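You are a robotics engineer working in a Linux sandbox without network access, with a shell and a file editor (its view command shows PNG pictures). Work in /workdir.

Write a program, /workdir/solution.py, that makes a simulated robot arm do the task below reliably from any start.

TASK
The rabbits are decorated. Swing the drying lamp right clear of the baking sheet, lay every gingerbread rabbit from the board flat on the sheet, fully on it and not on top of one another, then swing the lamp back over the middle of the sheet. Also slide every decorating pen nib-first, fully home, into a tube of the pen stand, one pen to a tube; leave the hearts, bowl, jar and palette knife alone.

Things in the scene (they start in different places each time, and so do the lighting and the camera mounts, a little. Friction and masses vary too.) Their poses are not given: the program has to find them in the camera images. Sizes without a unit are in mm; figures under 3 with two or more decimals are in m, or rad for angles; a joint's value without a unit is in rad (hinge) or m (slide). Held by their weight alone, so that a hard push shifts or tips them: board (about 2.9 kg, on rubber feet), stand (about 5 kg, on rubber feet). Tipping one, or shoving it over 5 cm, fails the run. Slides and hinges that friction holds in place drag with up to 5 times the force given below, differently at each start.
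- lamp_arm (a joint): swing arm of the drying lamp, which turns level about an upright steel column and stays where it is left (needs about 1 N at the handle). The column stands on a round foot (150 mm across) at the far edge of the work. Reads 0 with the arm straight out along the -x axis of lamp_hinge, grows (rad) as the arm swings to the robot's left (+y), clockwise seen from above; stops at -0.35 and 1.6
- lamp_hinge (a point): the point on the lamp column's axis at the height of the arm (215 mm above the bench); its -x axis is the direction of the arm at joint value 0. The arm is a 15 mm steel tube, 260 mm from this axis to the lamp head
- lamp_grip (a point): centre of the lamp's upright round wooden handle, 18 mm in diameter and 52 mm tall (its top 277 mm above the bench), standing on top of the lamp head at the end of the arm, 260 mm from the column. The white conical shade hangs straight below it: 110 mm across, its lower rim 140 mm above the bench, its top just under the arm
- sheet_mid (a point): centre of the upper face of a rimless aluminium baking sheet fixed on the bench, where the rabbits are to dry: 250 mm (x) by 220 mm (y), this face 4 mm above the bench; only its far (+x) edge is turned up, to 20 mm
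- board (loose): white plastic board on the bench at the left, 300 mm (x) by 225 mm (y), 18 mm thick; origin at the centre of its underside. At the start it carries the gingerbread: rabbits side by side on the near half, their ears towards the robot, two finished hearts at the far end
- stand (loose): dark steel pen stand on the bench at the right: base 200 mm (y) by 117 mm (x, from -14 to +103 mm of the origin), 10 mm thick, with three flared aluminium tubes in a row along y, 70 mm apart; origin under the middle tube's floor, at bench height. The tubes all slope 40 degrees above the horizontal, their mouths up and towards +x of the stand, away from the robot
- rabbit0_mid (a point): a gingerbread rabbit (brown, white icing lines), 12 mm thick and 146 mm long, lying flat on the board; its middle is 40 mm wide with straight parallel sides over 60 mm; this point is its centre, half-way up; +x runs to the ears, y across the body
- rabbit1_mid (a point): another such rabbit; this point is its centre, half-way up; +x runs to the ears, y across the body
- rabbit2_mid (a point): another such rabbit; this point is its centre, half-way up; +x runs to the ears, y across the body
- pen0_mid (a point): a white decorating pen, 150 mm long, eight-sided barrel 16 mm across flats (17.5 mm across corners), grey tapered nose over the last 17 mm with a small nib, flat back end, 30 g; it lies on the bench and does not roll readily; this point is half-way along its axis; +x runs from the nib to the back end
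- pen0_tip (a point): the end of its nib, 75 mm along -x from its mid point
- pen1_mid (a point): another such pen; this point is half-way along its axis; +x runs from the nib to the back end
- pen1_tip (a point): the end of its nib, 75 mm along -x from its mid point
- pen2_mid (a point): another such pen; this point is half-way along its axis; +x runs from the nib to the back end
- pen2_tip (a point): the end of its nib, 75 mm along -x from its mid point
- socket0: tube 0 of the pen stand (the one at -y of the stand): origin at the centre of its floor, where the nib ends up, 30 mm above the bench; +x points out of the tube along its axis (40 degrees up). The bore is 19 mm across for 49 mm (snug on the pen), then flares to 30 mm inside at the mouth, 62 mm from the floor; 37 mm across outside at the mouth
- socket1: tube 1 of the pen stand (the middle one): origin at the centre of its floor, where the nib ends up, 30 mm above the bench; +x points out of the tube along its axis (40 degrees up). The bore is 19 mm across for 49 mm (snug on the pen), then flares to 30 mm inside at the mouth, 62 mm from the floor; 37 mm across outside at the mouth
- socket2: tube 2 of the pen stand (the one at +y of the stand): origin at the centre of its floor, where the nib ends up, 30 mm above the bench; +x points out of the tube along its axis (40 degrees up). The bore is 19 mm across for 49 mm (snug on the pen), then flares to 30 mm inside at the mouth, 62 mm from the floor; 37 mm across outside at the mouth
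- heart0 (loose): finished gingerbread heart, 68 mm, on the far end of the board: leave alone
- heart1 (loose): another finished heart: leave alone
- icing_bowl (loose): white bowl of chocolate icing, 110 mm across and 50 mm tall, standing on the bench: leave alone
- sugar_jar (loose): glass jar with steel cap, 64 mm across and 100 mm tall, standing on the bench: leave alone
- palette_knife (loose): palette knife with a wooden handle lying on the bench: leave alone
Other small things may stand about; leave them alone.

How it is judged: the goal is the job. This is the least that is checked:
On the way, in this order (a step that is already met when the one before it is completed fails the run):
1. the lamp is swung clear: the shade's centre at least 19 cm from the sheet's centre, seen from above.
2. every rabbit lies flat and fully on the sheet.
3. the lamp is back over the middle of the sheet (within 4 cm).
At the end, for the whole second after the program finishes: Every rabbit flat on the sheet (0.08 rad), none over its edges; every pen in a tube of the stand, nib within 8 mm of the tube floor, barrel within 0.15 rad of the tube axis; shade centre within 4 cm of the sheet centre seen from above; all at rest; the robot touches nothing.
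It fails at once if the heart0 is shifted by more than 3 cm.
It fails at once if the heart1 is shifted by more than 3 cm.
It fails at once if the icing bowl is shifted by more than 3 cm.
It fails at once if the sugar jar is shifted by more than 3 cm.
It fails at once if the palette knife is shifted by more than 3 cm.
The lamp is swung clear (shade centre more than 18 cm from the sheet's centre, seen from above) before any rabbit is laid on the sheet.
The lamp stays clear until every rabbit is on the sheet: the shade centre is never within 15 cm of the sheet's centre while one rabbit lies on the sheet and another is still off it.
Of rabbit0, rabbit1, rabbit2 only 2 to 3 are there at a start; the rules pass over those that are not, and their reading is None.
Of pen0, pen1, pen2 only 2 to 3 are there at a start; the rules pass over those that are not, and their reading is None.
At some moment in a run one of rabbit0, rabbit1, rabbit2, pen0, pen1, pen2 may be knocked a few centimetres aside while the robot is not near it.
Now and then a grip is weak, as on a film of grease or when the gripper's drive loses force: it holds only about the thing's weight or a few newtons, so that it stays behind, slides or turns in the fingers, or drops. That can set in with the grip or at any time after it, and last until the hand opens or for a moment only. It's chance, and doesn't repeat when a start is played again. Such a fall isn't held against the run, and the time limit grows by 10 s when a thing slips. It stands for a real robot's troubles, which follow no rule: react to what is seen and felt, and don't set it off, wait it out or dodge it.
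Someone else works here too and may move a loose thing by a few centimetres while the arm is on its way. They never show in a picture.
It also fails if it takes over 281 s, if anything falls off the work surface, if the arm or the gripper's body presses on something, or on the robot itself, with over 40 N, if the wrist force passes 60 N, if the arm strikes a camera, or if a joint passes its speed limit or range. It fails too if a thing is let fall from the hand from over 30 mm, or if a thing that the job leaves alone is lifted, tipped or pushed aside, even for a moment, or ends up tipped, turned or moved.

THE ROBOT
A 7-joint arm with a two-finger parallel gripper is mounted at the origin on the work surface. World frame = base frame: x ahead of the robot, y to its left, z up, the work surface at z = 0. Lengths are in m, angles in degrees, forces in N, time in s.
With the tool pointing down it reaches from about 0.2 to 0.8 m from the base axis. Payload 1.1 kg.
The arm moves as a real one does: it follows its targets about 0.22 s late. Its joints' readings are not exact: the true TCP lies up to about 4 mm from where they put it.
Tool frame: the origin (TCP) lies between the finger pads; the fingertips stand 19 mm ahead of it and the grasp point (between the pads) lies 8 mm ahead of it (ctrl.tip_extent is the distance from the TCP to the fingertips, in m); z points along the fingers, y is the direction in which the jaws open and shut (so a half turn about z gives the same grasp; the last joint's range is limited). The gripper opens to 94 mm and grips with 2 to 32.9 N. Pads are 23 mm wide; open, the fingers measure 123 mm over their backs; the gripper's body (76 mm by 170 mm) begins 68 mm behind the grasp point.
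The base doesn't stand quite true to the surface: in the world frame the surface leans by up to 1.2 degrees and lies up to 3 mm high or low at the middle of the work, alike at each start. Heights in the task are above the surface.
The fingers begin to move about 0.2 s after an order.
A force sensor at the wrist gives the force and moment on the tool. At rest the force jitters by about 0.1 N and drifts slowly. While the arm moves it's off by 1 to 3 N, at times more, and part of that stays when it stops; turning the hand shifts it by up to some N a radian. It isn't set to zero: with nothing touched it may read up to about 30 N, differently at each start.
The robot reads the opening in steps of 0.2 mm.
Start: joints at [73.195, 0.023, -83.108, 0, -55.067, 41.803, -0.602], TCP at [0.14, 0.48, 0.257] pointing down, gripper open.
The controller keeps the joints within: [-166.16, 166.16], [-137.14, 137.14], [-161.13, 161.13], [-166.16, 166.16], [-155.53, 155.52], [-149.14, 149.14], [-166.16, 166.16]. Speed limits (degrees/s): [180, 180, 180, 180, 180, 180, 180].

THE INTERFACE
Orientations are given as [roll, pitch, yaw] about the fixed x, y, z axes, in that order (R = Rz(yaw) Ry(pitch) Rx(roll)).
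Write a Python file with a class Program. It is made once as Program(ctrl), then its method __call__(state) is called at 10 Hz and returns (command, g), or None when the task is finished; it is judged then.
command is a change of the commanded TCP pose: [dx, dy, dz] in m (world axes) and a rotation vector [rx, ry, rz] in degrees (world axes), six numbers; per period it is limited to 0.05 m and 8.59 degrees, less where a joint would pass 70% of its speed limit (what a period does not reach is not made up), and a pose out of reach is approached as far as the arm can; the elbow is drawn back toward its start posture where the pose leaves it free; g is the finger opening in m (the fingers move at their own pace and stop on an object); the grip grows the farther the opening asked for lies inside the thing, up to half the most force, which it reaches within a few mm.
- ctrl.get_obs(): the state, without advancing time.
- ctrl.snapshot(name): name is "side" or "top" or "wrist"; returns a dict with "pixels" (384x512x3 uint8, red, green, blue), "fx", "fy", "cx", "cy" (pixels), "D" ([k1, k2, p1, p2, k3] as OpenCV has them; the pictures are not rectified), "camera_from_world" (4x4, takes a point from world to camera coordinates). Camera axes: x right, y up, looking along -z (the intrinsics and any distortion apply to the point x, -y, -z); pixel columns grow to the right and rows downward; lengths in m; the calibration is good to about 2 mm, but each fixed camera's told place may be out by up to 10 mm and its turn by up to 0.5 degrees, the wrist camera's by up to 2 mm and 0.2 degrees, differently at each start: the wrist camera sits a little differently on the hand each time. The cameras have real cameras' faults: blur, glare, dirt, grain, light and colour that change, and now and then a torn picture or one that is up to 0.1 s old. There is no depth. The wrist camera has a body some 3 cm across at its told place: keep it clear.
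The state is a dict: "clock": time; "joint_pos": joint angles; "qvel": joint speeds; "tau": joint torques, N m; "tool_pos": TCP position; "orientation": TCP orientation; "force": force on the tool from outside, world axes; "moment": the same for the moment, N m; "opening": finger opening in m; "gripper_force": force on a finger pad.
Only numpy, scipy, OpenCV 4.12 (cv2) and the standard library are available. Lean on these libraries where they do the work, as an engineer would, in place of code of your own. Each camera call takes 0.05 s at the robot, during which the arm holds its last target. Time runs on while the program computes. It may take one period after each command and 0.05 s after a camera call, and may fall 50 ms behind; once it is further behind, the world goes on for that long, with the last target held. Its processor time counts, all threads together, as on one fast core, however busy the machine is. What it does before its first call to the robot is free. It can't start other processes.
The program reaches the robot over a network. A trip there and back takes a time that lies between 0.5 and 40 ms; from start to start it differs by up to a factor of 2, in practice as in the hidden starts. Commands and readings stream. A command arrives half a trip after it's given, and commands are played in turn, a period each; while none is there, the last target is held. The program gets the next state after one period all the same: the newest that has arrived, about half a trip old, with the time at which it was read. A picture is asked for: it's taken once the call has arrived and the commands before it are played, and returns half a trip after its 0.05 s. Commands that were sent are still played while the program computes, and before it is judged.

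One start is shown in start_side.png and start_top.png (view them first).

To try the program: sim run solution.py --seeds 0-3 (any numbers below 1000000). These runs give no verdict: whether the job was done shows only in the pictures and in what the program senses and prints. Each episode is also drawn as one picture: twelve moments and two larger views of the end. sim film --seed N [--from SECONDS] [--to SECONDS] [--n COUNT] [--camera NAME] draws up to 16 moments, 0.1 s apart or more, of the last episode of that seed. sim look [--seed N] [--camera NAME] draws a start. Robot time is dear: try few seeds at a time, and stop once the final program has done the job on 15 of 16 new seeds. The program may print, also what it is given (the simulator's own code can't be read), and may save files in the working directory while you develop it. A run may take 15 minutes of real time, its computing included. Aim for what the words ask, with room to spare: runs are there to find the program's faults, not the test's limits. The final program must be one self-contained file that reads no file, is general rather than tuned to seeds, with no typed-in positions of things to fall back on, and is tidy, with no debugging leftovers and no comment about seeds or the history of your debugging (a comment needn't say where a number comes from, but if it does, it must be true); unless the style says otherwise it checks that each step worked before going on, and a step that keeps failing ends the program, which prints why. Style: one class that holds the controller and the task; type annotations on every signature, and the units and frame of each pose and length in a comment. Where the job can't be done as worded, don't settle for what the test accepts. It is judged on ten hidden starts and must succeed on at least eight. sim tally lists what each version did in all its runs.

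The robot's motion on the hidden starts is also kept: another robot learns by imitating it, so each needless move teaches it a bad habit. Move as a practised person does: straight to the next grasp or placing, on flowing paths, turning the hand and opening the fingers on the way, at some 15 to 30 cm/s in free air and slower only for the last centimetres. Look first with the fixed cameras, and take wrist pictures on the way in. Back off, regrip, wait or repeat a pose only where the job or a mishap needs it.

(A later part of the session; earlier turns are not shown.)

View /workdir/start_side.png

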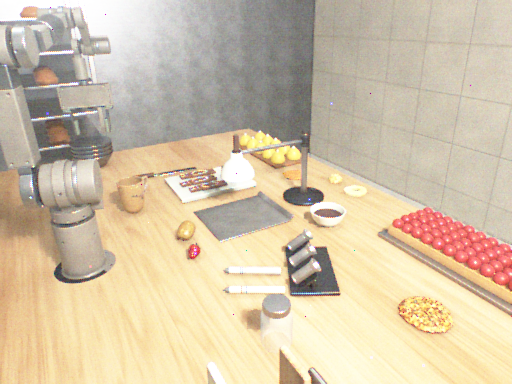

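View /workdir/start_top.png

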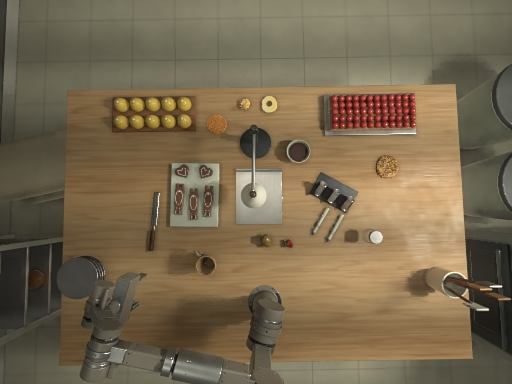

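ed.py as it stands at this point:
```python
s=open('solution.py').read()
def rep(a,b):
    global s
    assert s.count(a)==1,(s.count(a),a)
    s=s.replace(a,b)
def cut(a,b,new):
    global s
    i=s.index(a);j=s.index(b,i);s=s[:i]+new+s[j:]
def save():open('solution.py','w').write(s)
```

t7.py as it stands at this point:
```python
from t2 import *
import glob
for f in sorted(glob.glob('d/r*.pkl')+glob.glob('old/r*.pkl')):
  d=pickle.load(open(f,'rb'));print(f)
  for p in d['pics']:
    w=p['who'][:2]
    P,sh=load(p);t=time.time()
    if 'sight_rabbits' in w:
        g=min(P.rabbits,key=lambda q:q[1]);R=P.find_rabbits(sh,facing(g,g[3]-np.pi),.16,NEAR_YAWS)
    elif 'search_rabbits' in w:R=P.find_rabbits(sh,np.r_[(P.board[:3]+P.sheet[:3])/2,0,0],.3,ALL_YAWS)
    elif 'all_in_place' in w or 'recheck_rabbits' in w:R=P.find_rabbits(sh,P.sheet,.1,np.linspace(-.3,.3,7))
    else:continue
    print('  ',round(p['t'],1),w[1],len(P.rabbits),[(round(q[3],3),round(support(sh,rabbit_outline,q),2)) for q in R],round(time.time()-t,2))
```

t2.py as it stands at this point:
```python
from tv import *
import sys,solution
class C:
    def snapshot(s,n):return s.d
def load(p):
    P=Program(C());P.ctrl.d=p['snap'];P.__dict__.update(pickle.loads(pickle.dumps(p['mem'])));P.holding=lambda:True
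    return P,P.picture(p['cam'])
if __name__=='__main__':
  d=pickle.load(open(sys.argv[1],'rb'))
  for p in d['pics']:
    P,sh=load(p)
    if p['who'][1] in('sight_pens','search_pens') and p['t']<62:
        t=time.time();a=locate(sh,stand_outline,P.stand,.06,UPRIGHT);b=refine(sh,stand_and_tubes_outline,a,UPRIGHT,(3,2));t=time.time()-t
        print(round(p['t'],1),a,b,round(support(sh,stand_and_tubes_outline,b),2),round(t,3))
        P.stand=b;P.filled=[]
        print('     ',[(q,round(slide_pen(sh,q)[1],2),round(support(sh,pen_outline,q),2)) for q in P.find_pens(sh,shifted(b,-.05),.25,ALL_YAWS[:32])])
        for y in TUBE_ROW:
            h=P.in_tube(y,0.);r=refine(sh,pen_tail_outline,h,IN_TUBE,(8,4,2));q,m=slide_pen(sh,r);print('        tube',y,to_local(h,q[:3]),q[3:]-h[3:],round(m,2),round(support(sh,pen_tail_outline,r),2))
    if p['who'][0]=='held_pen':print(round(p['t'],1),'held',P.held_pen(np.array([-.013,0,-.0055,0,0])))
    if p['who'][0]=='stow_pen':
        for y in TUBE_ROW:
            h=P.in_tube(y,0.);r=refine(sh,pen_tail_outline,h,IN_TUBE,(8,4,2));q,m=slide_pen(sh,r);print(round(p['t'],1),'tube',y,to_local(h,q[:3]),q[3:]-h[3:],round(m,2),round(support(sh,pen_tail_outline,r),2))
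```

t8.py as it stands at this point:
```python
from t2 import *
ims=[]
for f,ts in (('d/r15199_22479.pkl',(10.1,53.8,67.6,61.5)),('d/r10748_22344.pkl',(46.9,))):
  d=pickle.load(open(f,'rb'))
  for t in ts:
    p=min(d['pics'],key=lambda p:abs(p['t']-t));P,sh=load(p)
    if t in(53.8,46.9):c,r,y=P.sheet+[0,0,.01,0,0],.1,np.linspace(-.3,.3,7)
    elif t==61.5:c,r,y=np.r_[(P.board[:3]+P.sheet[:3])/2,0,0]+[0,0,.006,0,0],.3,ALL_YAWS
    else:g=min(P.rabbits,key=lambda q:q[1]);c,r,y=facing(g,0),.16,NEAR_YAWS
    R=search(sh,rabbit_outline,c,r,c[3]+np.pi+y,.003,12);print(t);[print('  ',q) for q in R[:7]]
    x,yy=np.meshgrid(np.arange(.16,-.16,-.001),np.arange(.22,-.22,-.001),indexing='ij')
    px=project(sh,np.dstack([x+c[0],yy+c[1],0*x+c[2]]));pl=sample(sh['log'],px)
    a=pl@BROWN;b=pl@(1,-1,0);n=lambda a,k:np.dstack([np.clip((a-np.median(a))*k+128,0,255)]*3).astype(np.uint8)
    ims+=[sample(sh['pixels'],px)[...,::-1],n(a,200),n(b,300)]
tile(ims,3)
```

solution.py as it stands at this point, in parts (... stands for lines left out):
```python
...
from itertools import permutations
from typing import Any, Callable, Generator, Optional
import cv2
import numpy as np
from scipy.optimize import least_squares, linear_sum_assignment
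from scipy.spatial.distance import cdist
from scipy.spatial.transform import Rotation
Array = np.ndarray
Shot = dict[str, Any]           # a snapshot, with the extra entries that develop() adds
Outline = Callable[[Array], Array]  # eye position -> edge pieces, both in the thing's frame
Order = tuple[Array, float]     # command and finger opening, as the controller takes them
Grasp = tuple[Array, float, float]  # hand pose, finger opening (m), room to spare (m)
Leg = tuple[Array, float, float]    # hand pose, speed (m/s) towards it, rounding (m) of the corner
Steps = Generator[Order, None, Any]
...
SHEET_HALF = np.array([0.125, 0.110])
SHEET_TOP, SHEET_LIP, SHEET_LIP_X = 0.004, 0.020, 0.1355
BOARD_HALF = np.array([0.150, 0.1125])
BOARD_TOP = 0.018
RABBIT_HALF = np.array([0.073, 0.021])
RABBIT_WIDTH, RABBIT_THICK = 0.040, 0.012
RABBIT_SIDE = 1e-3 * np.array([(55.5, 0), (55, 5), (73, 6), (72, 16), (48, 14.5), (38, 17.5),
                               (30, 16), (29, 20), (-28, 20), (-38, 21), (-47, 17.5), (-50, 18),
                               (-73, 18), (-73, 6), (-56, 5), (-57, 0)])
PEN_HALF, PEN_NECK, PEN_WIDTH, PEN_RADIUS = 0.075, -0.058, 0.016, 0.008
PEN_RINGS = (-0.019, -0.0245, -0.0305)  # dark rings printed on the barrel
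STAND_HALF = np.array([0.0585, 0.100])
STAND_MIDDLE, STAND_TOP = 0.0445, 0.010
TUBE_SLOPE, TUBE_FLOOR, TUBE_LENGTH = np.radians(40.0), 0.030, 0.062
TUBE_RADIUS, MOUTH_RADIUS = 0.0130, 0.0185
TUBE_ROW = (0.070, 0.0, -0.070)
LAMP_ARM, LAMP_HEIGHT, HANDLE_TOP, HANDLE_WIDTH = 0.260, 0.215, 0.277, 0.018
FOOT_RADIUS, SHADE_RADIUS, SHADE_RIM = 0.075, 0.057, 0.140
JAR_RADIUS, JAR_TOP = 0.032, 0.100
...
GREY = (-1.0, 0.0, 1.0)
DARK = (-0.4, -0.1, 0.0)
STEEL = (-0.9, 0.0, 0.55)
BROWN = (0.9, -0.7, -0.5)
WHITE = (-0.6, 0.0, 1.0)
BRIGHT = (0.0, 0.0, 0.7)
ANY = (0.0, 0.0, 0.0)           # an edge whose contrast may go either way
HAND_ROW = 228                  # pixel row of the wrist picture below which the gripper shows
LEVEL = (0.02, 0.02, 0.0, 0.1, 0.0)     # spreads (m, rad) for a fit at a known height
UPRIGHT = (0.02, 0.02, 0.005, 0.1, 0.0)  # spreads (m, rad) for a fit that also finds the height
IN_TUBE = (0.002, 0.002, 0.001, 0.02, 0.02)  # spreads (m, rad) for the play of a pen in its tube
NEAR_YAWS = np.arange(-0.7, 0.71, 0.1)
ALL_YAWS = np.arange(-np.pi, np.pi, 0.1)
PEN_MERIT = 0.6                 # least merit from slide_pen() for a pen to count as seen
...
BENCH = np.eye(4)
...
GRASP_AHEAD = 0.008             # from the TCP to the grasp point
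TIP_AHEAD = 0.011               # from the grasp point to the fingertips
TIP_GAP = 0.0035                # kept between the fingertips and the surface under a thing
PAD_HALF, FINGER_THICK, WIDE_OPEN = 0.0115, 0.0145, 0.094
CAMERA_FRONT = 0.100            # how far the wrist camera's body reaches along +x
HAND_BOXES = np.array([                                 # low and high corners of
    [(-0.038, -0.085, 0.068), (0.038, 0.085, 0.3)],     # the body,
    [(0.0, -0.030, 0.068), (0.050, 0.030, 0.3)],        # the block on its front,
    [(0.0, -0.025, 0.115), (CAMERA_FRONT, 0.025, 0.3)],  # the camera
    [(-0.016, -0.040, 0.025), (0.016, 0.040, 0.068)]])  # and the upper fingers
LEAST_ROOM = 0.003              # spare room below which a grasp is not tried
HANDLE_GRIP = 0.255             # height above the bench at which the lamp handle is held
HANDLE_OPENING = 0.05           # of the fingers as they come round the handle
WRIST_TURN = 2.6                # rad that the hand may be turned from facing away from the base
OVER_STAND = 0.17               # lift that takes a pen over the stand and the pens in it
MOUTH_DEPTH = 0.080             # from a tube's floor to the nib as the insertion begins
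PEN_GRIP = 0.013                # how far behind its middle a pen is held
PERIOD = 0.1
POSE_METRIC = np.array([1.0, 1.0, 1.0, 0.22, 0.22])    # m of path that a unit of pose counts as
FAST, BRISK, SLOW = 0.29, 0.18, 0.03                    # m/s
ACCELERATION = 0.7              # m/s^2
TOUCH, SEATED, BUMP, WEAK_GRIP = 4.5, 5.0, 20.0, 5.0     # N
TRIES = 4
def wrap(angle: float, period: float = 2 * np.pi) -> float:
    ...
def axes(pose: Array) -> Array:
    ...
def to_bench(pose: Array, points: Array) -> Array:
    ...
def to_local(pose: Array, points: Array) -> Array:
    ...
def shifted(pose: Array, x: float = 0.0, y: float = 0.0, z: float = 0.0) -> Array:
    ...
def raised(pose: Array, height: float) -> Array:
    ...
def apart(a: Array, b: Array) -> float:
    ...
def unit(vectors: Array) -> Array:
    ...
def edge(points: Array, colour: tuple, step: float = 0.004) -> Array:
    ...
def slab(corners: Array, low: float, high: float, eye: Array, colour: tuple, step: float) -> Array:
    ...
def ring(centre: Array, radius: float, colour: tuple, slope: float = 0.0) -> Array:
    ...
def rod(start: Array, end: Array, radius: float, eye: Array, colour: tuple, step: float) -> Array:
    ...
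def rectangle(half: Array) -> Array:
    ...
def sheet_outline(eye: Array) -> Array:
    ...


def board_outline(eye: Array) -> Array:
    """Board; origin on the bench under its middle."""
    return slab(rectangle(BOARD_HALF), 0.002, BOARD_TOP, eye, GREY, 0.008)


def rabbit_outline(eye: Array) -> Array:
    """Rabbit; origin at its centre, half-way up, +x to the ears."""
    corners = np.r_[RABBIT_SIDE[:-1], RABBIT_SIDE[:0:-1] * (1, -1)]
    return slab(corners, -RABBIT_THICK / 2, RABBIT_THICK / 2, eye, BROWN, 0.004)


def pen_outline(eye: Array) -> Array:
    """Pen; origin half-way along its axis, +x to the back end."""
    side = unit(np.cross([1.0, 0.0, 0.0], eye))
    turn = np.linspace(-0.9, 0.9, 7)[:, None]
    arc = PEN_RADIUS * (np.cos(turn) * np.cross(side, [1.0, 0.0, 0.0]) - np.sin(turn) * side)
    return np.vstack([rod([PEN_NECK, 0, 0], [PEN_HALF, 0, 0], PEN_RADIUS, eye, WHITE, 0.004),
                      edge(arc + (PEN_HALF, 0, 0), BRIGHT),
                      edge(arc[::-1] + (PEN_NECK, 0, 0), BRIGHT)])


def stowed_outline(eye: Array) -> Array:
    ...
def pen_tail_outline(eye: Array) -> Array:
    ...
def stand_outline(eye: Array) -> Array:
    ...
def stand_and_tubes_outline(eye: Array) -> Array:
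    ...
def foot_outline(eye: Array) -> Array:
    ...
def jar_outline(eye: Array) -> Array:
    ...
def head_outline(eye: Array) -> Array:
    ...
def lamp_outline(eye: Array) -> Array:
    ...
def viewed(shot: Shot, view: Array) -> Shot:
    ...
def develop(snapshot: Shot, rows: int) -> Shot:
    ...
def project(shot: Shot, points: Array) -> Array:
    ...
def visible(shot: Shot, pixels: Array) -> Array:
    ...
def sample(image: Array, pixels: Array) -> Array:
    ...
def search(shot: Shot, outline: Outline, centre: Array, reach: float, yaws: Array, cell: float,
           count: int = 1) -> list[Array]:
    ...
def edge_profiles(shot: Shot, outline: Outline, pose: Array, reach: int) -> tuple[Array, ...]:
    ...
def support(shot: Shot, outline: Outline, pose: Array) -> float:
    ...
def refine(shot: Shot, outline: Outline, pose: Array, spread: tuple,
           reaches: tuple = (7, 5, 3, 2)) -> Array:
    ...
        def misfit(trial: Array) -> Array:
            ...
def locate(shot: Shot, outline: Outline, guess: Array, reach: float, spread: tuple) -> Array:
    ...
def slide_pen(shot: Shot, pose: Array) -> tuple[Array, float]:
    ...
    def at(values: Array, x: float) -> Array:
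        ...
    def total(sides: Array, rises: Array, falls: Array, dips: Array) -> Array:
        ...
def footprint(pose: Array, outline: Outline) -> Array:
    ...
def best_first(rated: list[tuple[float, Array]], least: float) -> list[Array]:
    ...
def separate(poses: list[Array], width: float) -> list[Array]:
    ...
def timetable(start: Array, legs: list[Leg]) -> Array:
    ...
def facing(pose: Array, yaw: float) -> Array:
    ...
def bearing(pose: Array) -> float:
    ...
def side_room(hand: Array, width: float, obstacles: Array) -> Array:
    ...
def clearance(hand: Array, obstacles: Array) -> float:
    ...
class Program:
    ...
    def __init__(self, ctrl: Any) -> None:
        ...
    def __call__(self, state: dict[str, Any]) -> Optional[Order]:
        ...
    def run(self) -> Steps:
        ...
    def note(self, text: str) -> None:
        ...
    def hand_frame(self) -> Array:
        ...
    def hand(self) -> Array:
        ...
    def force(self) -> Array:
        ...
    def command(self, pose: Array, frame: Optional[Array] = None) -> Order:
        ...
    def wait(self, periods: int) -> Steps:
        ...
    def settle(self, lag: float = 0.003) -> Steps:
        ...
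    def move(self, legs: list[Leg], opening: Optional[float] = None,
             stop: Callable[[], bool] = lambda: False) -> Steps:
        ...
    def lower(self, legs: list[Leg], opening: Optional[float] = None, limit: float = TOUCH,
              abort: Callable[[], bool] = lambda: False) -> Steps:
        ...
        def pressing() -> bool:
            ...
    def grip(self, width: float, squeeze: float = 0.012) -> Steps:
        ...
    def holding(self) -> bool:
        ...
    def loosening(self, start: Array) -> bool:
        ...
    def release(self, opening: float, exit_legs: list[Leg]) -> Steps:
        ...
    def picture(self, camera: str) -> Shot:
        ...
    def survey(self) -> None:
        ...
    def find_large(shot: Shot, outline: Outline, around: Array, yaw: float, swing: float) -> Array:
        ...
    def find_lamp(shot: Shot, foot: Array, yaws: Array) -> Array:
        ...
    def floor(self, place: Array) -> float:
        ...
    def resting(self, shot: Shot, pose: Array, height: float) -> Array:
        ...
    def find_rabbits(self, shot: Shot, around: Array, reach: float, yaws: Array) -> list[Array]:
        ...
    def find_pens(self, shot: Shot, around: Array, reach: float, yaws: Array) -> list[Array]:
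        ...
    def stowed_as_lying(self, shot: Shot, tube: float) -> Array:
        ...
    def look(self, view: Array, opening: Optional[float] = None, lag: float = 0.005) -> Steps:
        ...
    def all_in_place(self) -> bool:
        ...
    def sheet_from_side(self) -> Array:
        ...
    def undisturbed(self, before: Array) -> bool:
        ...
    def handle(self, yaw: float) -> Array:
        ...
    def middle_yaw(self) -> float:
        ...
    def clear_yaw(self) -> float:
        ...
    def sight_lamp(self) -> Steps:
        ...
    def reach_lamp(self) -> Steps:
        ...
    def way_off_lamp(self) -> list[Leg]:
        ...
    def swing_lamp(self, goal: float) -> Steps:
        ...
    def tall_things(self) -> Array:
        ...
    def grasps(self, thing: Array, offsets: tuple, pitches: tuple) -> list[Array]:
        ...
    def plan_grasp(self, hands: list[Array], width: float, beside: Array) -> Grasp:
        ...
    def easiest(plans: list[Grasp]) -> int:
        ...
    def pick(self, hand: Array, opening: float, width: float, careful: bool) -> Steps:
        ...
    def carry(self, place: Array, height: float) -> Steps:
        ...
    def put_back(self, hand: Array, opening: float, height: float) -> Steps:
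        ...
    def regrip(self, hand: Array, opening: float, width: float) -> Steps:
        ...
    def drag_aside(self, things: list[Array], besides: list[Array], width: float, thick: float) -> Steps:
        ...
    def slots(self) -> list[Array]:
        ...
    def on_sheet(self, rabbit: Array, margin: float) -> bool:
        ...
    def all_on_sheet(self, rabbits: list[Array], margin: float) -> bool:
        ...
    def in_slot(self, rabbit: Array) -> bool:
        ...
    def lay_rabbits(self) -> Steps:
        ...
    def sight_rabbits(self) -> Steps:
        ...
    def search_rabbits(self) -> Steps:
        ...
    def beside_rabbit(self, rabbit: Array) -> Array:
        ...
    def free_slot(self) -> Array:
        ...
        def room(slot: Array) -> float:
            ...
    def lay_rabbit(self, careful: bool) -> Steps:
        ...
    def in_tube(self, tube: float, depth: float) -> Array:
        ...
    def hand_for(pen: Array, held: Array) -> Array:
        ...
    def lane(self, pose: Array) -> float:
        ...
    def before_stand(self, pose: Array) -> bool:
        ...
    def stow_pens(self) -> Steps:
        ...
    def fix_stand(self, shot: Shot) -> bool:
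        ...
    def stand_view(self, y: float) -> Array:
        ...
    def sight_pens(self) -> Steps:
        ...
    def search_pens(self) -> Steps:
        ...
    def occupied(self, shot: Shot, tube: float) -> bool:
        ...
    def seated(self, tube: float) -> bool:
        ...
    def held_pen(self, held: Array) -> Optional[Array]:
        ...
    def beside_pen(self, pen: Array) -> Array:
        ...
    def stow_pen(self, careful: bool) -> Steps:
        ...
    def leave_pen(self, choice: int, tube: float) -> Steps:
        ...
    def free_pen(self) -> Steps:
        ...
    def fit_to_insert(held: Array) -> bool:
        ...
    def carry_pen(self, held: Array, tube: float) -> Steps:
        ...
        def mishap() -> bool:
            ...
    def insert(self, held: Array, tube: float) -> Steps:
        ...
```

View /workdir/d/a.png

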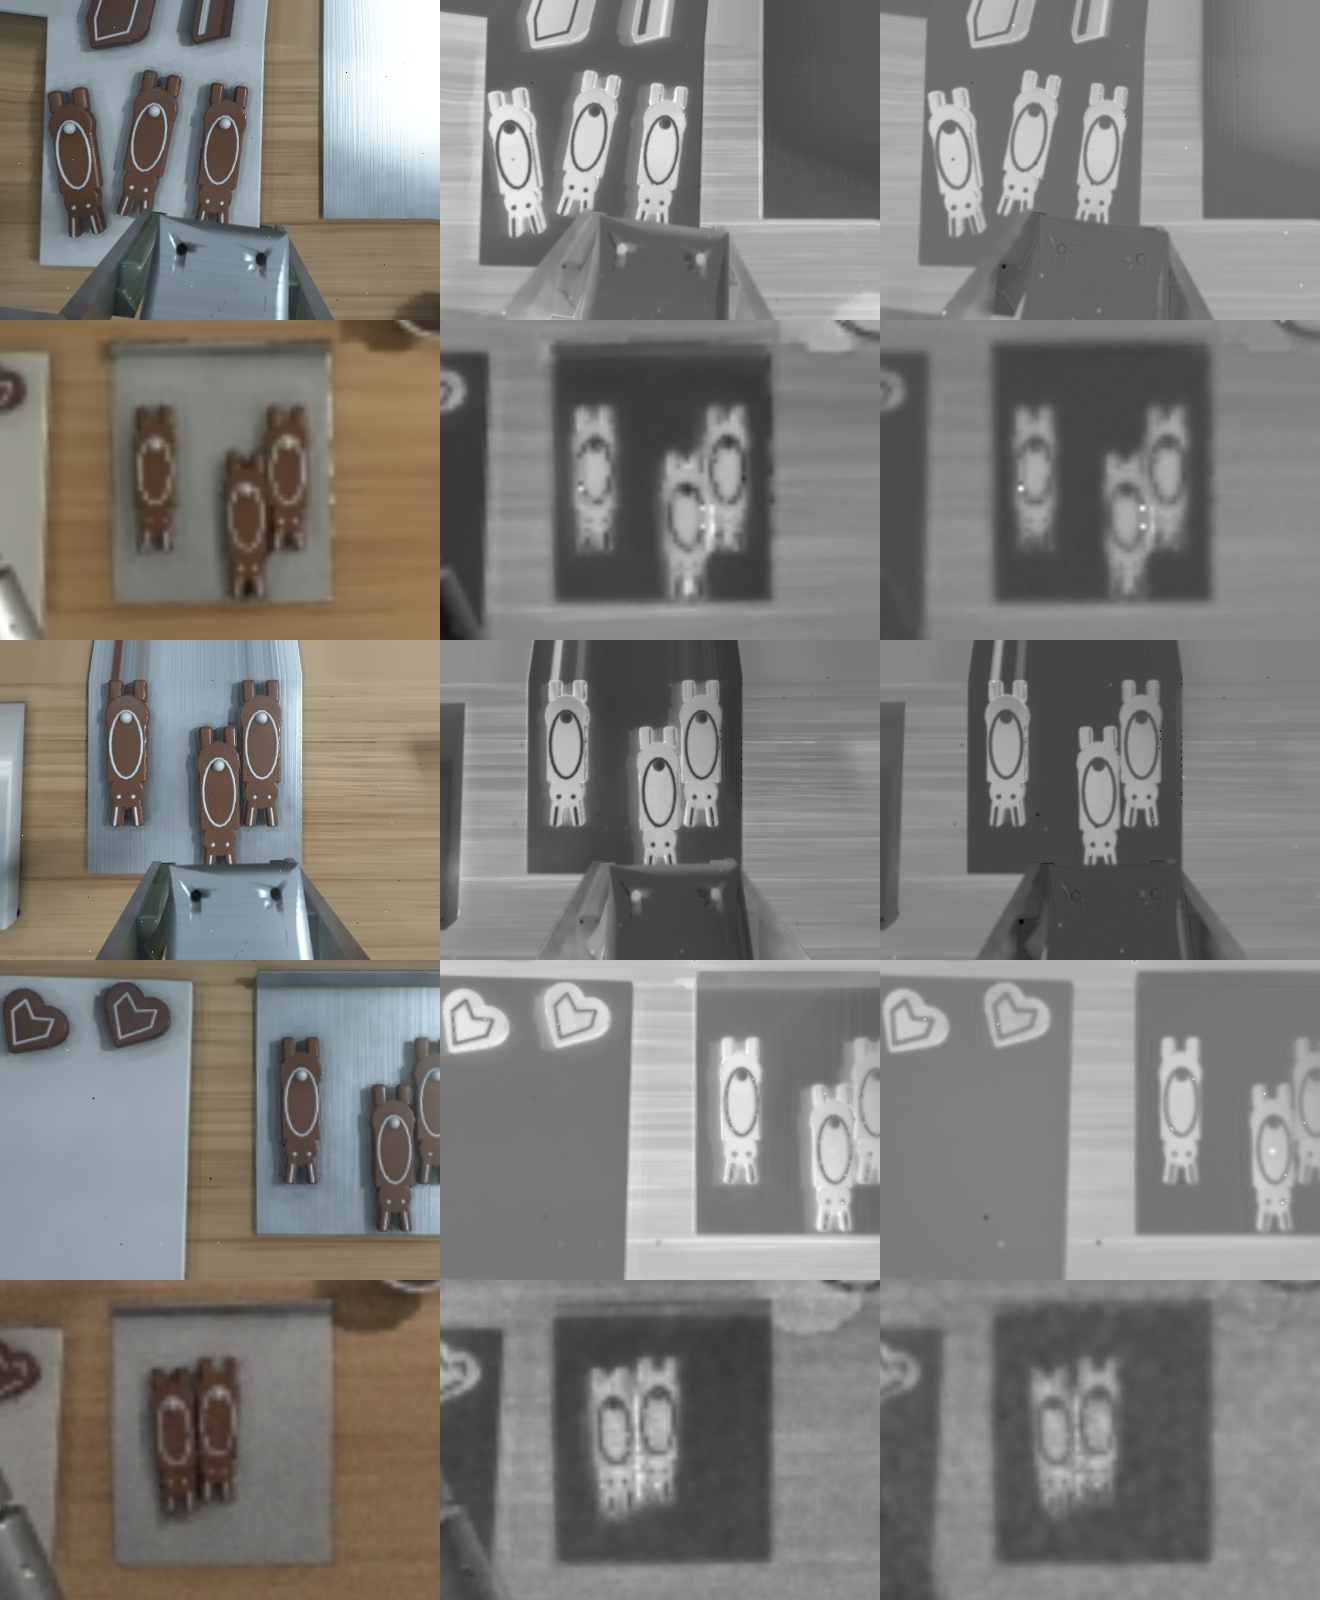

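```bash
cd /workdir && cat > e.py <<'E'
from ed import *
rep('''    """Rabbit; origin at its centre, half-way up, +x to the ears."""
    corners = np.r_[RABBIT_SIDE[:-1], RABBIT_SIDE[:0:-1] * (1, -1)]
    return slab(corners, -RABBIT_THICK / 2, RABBIT_THICK / 2, eye, BROWN, 0.004)
''','''    """Rabbit and the inside of its icing oval; origin at its centre, half-way up, +x to the ears."""
    corners = np.r_[RABBIT_SIDE[:-1], RABBIT_SIDE[:0:-1] * (1, -1)]
    turn = np.linspace(0.0, 2 * np.pi, 49)
    oval = OVAL_HALF * np.c_[np.cos(turn), np.sin(turn), 0 * turn] + OVAL_MIDDLE
    return np.vstack([slab(corners, -RABBIT_THICK / 2, RABBIT_THICK / 2, eye, BROWN, 0.004),
                      edge(oval, BROWN)])
''')
rep('''PEN_HALF, PEN_NECK,''','''OVAL_MIDDLE, OVAL_HALF = (-0.0065, 0.0, RABBIT_THICK / 2), (0.031, 0.014, 0.0)
PEN_HALF, PEN_NECK,''')
save()
E
python3 e.py; python3 t7.py | sed 's/np.float64//g'; cat > t9.py <<'E'
from t2 import *
d=pickle.load(open('d/r15199_22479.pkl','rb'));ims=[]
for t in (10.1,67.6):
  p=min(d['pics'],key=lambda p:abs(p['t']-t));P,sh=load(p)
  g=min(P.rabbits,key=lambda q:q[1]);around=facing(g,g[3]-np.pi)
  centre = np.r_[around[:2], P.floor(around) + RABBIT_THICK / 2]
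  rough = search(sh, rabbit_outline, centre, .16, around[3] + np.pi + NEAR_YAWS, 0.003, 12);it=[]
  for q in separate(rough,.04)[:4]:
    a=P.resting(sh,q,.006);b=search(sh, rabbit_outline, a, 0.008, a[3] + np.linspace(-0.075, 0.075, 7), 0.002)[0];c=refine(sh,rabbit_outline,b,LEVEL,(3,2))
    print(q,a,b,c,support(sh,rabbit_outline,c));it.append((rabbit_outline,c))
  ims.append(draw(sh,it,3,(0,260,0,512)))
tile(ims,1)
E
python3 t9.py
```

View /workdir/d/a.png

```text
d/r10748_22344.pkl
   9.6 sight_rabbits 2 [((2.922), 0.9), ((3.127), 0.83)] 0.14
   16.0 sight_rabbits 1 [((3.138), 0.9)] 0.12
   46.9 run 0 [((3.085), 0.88), ((3.184), 0.76)] 0.06
   46.9 run 0 [((3.103), 0.85), ((3.185), 0.65)] 0.06
d/r15199_22479.pkl
   10.1 sight_rabbits 3 [((3.007), 0.9), ((2.941), 0.89), ((3.275), 0.84)] 0.14
   16.9 sight_rabbits 2 [((2.945), 0.9), ((3.287), 0.85)] 0.15
   23.6 sight_rabbits 1 [((3.296), 0.89)] 0.15
   27.3 sight_rabbits 1 [((3.3), 0.9)] 0.15
   53.8 run 0 [((3.118), 0.89), ((3.099), 0.87), ((2.907), 0.6)] 0.09
   53.8 run 0 [((3.137), 0.84), ((3.102), 0.81), ((2.92), 0.61)] 0.11
   57.4 search_rabbits 0 [((3.147), 0.88), ((-0.036), 0.62)] 0.46
   59.5 sight_rabbits 1 [((3.145), 0.91), ((3.138), 0.9)] 0.14
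   61.5 search_rabbits 0 [((-0.037), 0.63), ((0.007), 0.62)] 0.45
   63.6 sight_rabbits 1 [((3.145), 0.92), ((3.136), 0.9), ((3.155), 0.79)] 0.15
   65.5 search_rabbits 0 [((0.007), 0.62), ((-0.028), 0.57)] 0.47
   67.6 sight_rabbits 1 [((3.145), 0.92), ((3.137), 0.9), ((3.156), 0.76)] 0.12
   69.6 search_rabbits 0 [((0.006), 0.63), ((-0.037), 0.61)] 0.47
   71.7 sight_rabbits 1 [((3.144), 0.91), ((3.135), 0.9), ((3.155), 0.75)] 0.12
   73.7 search_rabbits 0 [((-0.038), 0.63), ((-0.001), 0.62)] 0.45
   75.1 search_rabbits 0 [((3.145), 0.9), ((-0.036), 0.62)] 0.46
   77.2 sight_rabbits 1 [((3.137), 0.9), ((3.146), 0.9), ((3.162), 0.81)] 0.14
   79.1 search_rabbits 0 [((-0.034), 0.63), ((0.006), 0.62)] 0.51
   81.2 sight_rabbits 1 [((3.138), 0.9), ((3.146), 0.88), ((3.162), 0.81)] 0.14
   87.1 sight_rabbits 1 [((3.136), 0.91), ((3.149), 0.9), ((3.146), 0.88)] 0.14
d/r20329_22376.pkl
   10.3 sight_rabbits 2 [((3.129), 0.91), ((3.202), 0.89)] 0.15
   17.2 sight_rabbits 1 [((3.203), 0.87)] 0.17
   52.7 run 0 [((3.085), 0.83), ((3.137), 0.81)] 0.12
d/r7003_22409.pkl
   11.0 sight_rabbits 3 [((3.189), 0.94), ((3.087), 0.87), ((3.147), 0.87)] 0.16
   17.6 sight_rabbits 2 [((3.087), 0.9), ((3.146), 0.87)] 0.16
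   24.3 sight_rabbits 1 [((3.146), 0.9)] 0.15
   64.1 run 0 [((3.058), 0.91), ((3.052), 0.9), ((3.063), 0.83)] 0.11
old/r2084_21801.pkl
   10.9 sight_rabbits 3 [((2.984), 0.91), ((3.207), 0.9), ((3.272), 0.88)] 0.15
   17.6 sight_rabbits 2 [((2.987), 0.9), ((3.28), 0.88)] 0.15
   24.4 sight_rabbits 1 [((3.285), 0.88)] 0.12
   56.7 run 0 [((3.193), 0.88), ((3.206), 0.88), ((3.197), 0.85)] 0.12
old/r3297_21363.pkl
   11.0 sight_rabbits 3 [((3.046), 0.9), ((3.265), 0.88), ((2.937), 0.85)] 0.17
   17.8 sight_rabbits 2 [((3.271), 0.92), ((2.945), 0.89)] 0.17
   24.5 sight_rabbits 1 [((2.948), 0.88)] 0.14
old/r3297_21807.pkl
   11.0 sight_rabbits 3 [((3.046), 0.9), ((3.266), 0.87), ((2.952), 0.86)] 0.16
   17.7 sight_rabbits 2 [((3.27), 0.9), ((2.945), 0.89)] 0.17
   24.5 sight_rabbits 1 [((2.948), 0.87)] 0.13
   56.3 run 0 [((3.134), 0.9), ((3.14), 0.9), ((3.167), 0.89)] 0.1
old/r42756_21786.pkl
   10.6 sight_rabbits 3 [((3.059), 0.91), ((3.292), 0.89), ((3.063), 0.85)] 0.15
   17.1 sight_rabbits 2 [((3.298), 0.87), ((3.068), 0.86)] 0.16
   23.9 sight_rabbits 1 [((3.074), 0.88)] 0.16
   59.8 run 0 [((3.032), 0.89), ((3.037), 0.88), ((3.017), 0.85)] 0.09
old/r8704_21809.pkl
   10.5 sight_rabbits 3 [((3.302), 0.91), ((3.208), 0.89), ((2.998), 0.89)] 0.16
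   17.0 sight_rabbits 2 [((3.214), 0.9), ((3.001), 0.89)] 0.16
   23.6 sight_rabbits 1 [((3.002), 0.89)] 0.16
   67.3 run 0 [((3.097), 0.84), ((3.103), 0.79)] 0.11
   70.8 search_rabbits 0 [((6.171), 0.62), ((6.241), 0.59)] 0.51
   72.7 sight_rabbits 1 [((3.089), 0.9), ((3.1), 0.89), ((3.027), 0.64)] 0.16
[0.461  0.2493 0.0247 3.0167 0.    ] [0.461  0.2493 0.0247 3.0167 0.    ] [0.459  0.2493 0.0247 3.0167 0.    ] [0.4595 0.2494 0.0247 3.007  0.    ] 0.9045806393976937
[0.473  0.3213 0.0247 2.9167 0.    ] [0.473  0.3213 0.0247 2.9167 0.    ] [0.471  0.3213 0.0247 2.9417 0.    ] [0.4721 0.3204 0.0247 2.9412 0.    ] 0.8919354439760212
[0.452  0.3903 0.0247 3.3167 0.    ] [0.452  0.3903 0.0247 3.3167 0.    ] [0.456  0.3923 0.0247 3.2417 0.    ] [0.4551 0.3917 0.0247 3.2752 0.    ] 0.8435071332096145
[0.494  0.1923 0.0247 3.1167 0.    ] [0.4928 0.1884 0.0067 3.1167 0.    ] [0.4888 0.1884 0.0067 3.0917 0.    ] [0.4875 0.1869 0.0067 3.0934 0.    ] 0.12420543458532204
[0.5157 0.0959 0.0107 3.1624 0.    ] [0.5157 0.0959 0.0107 3.1624 0.    ] [0.5137 0.0959 0.0107 3.1374 0.    ] [0.5138 0.0953 0.0107 3.1372 0.    ] 0.900045833397944
[ 0.5127 -0.0361  0.0107  3.1624  0.    ] [ 0.5127 -0.0361  0.0107  3.1624  0.    ] [ 0.5127 -0.0361  0.0107  3.1374  0.    ] [ 0.5133 -0.0372  0.0107  3.1446  0.    ] 0.9157275034728024
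[0.4617 0.0119 0.0107 3.0624 0.    ] [0.4617 0.0119 0.0107 3.0624 0.    ] [0.4677 0.0039 0.0107 3.1374 0.    ] [0.4671 0.0041 0.0107 3.1557 0.    ] 0.7609477948385794
```

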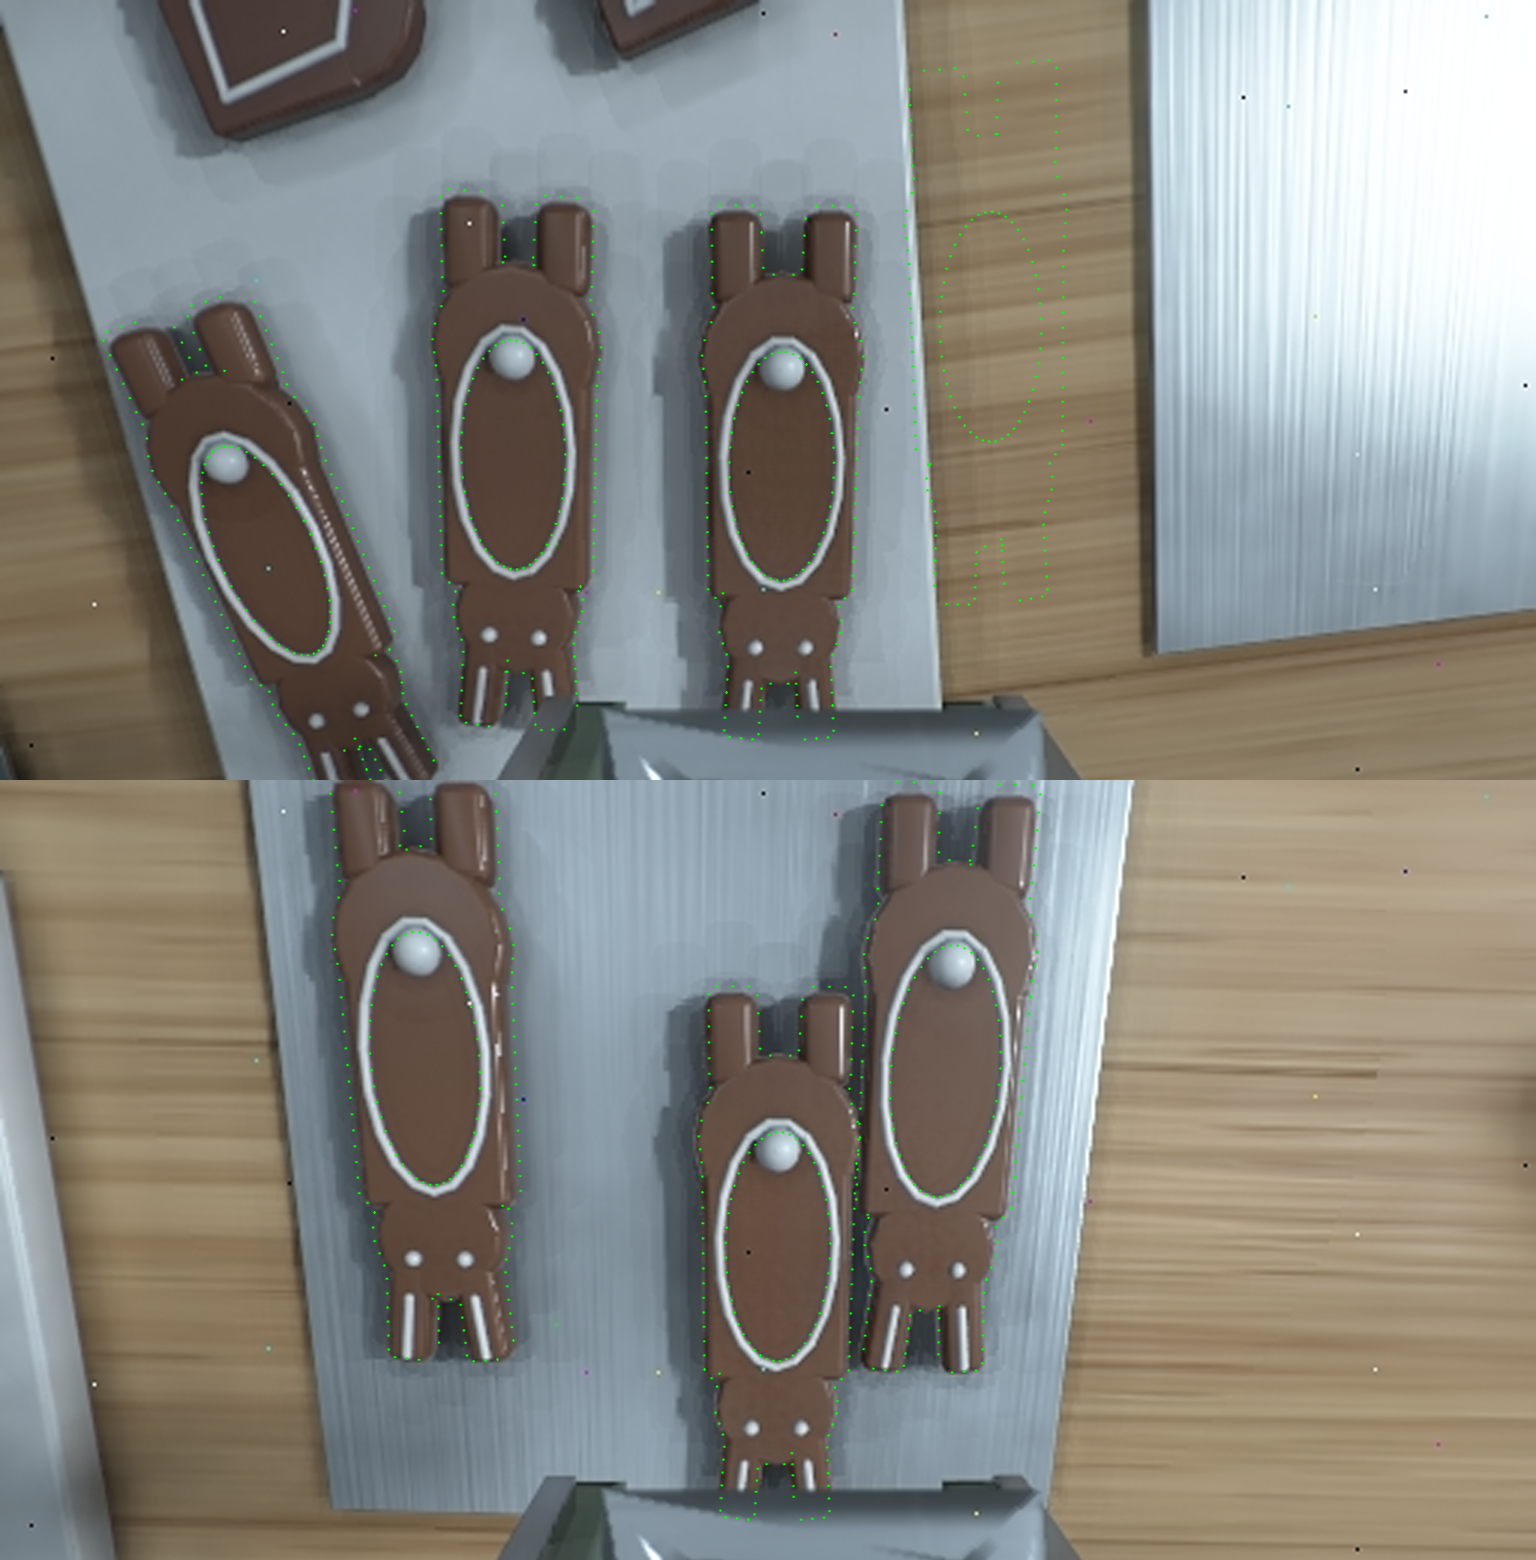

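```bash
cd /workdir && cat > e.py <<'E'
from ed import *
cut('def rabbit_outline','def pen_outline','''def rabbit_outline(eye: Array) -> Array:
    """Rabbit and the inside of its icing oval; origin at its centre, half-way up, +x to the ears."""
    corners = np.r_[RABBIT_SIDE[:-1], RABBIT_SIDE[:0:-1] * (1, -1)]
    blur = min(0.001 + 0.0025 * np.linalg.norm(eye), 0.004)     # widens the icing line from afar
    turn = np.linspace(0.6 - np.pi, np.pi - 0.6, 41)            # leaves out the tail
    oval = (OVAL_HALF - blur) * np.c_[np.cos(turn), np.sin(turn)] + (OVAL_MIDDLE, 0.0)
    return np.vstack([slab(corners, -RABBIT_THICK / 2, RABBIT_THICK / 2, eye, BROWN, 0.004),
                      edge(np.c_[oval, np.full(len(oval), RABBIT_THICK / 2)], BROWN)])


''')
rep('''(-0.0065, 0.0, RABBIT_THICK / 2), (0.031, 0.014, 0.0)''','''-0.0065, np.array([0.0325, 0.0153])''')
save()
E
python3 e.py; python3 t7.py | sed 's/np.float64//g' > d/o1; sed -i 's/^BROWN = .*/BROWN = (1.3, -1.3, -0.1)/' solution.py;  python3 t7.py | sed 's/np.float64//g' > d/o2; paste d/o1 d/o2 | column -t -s$'\t'
```

```text
bash: column: command not found
```

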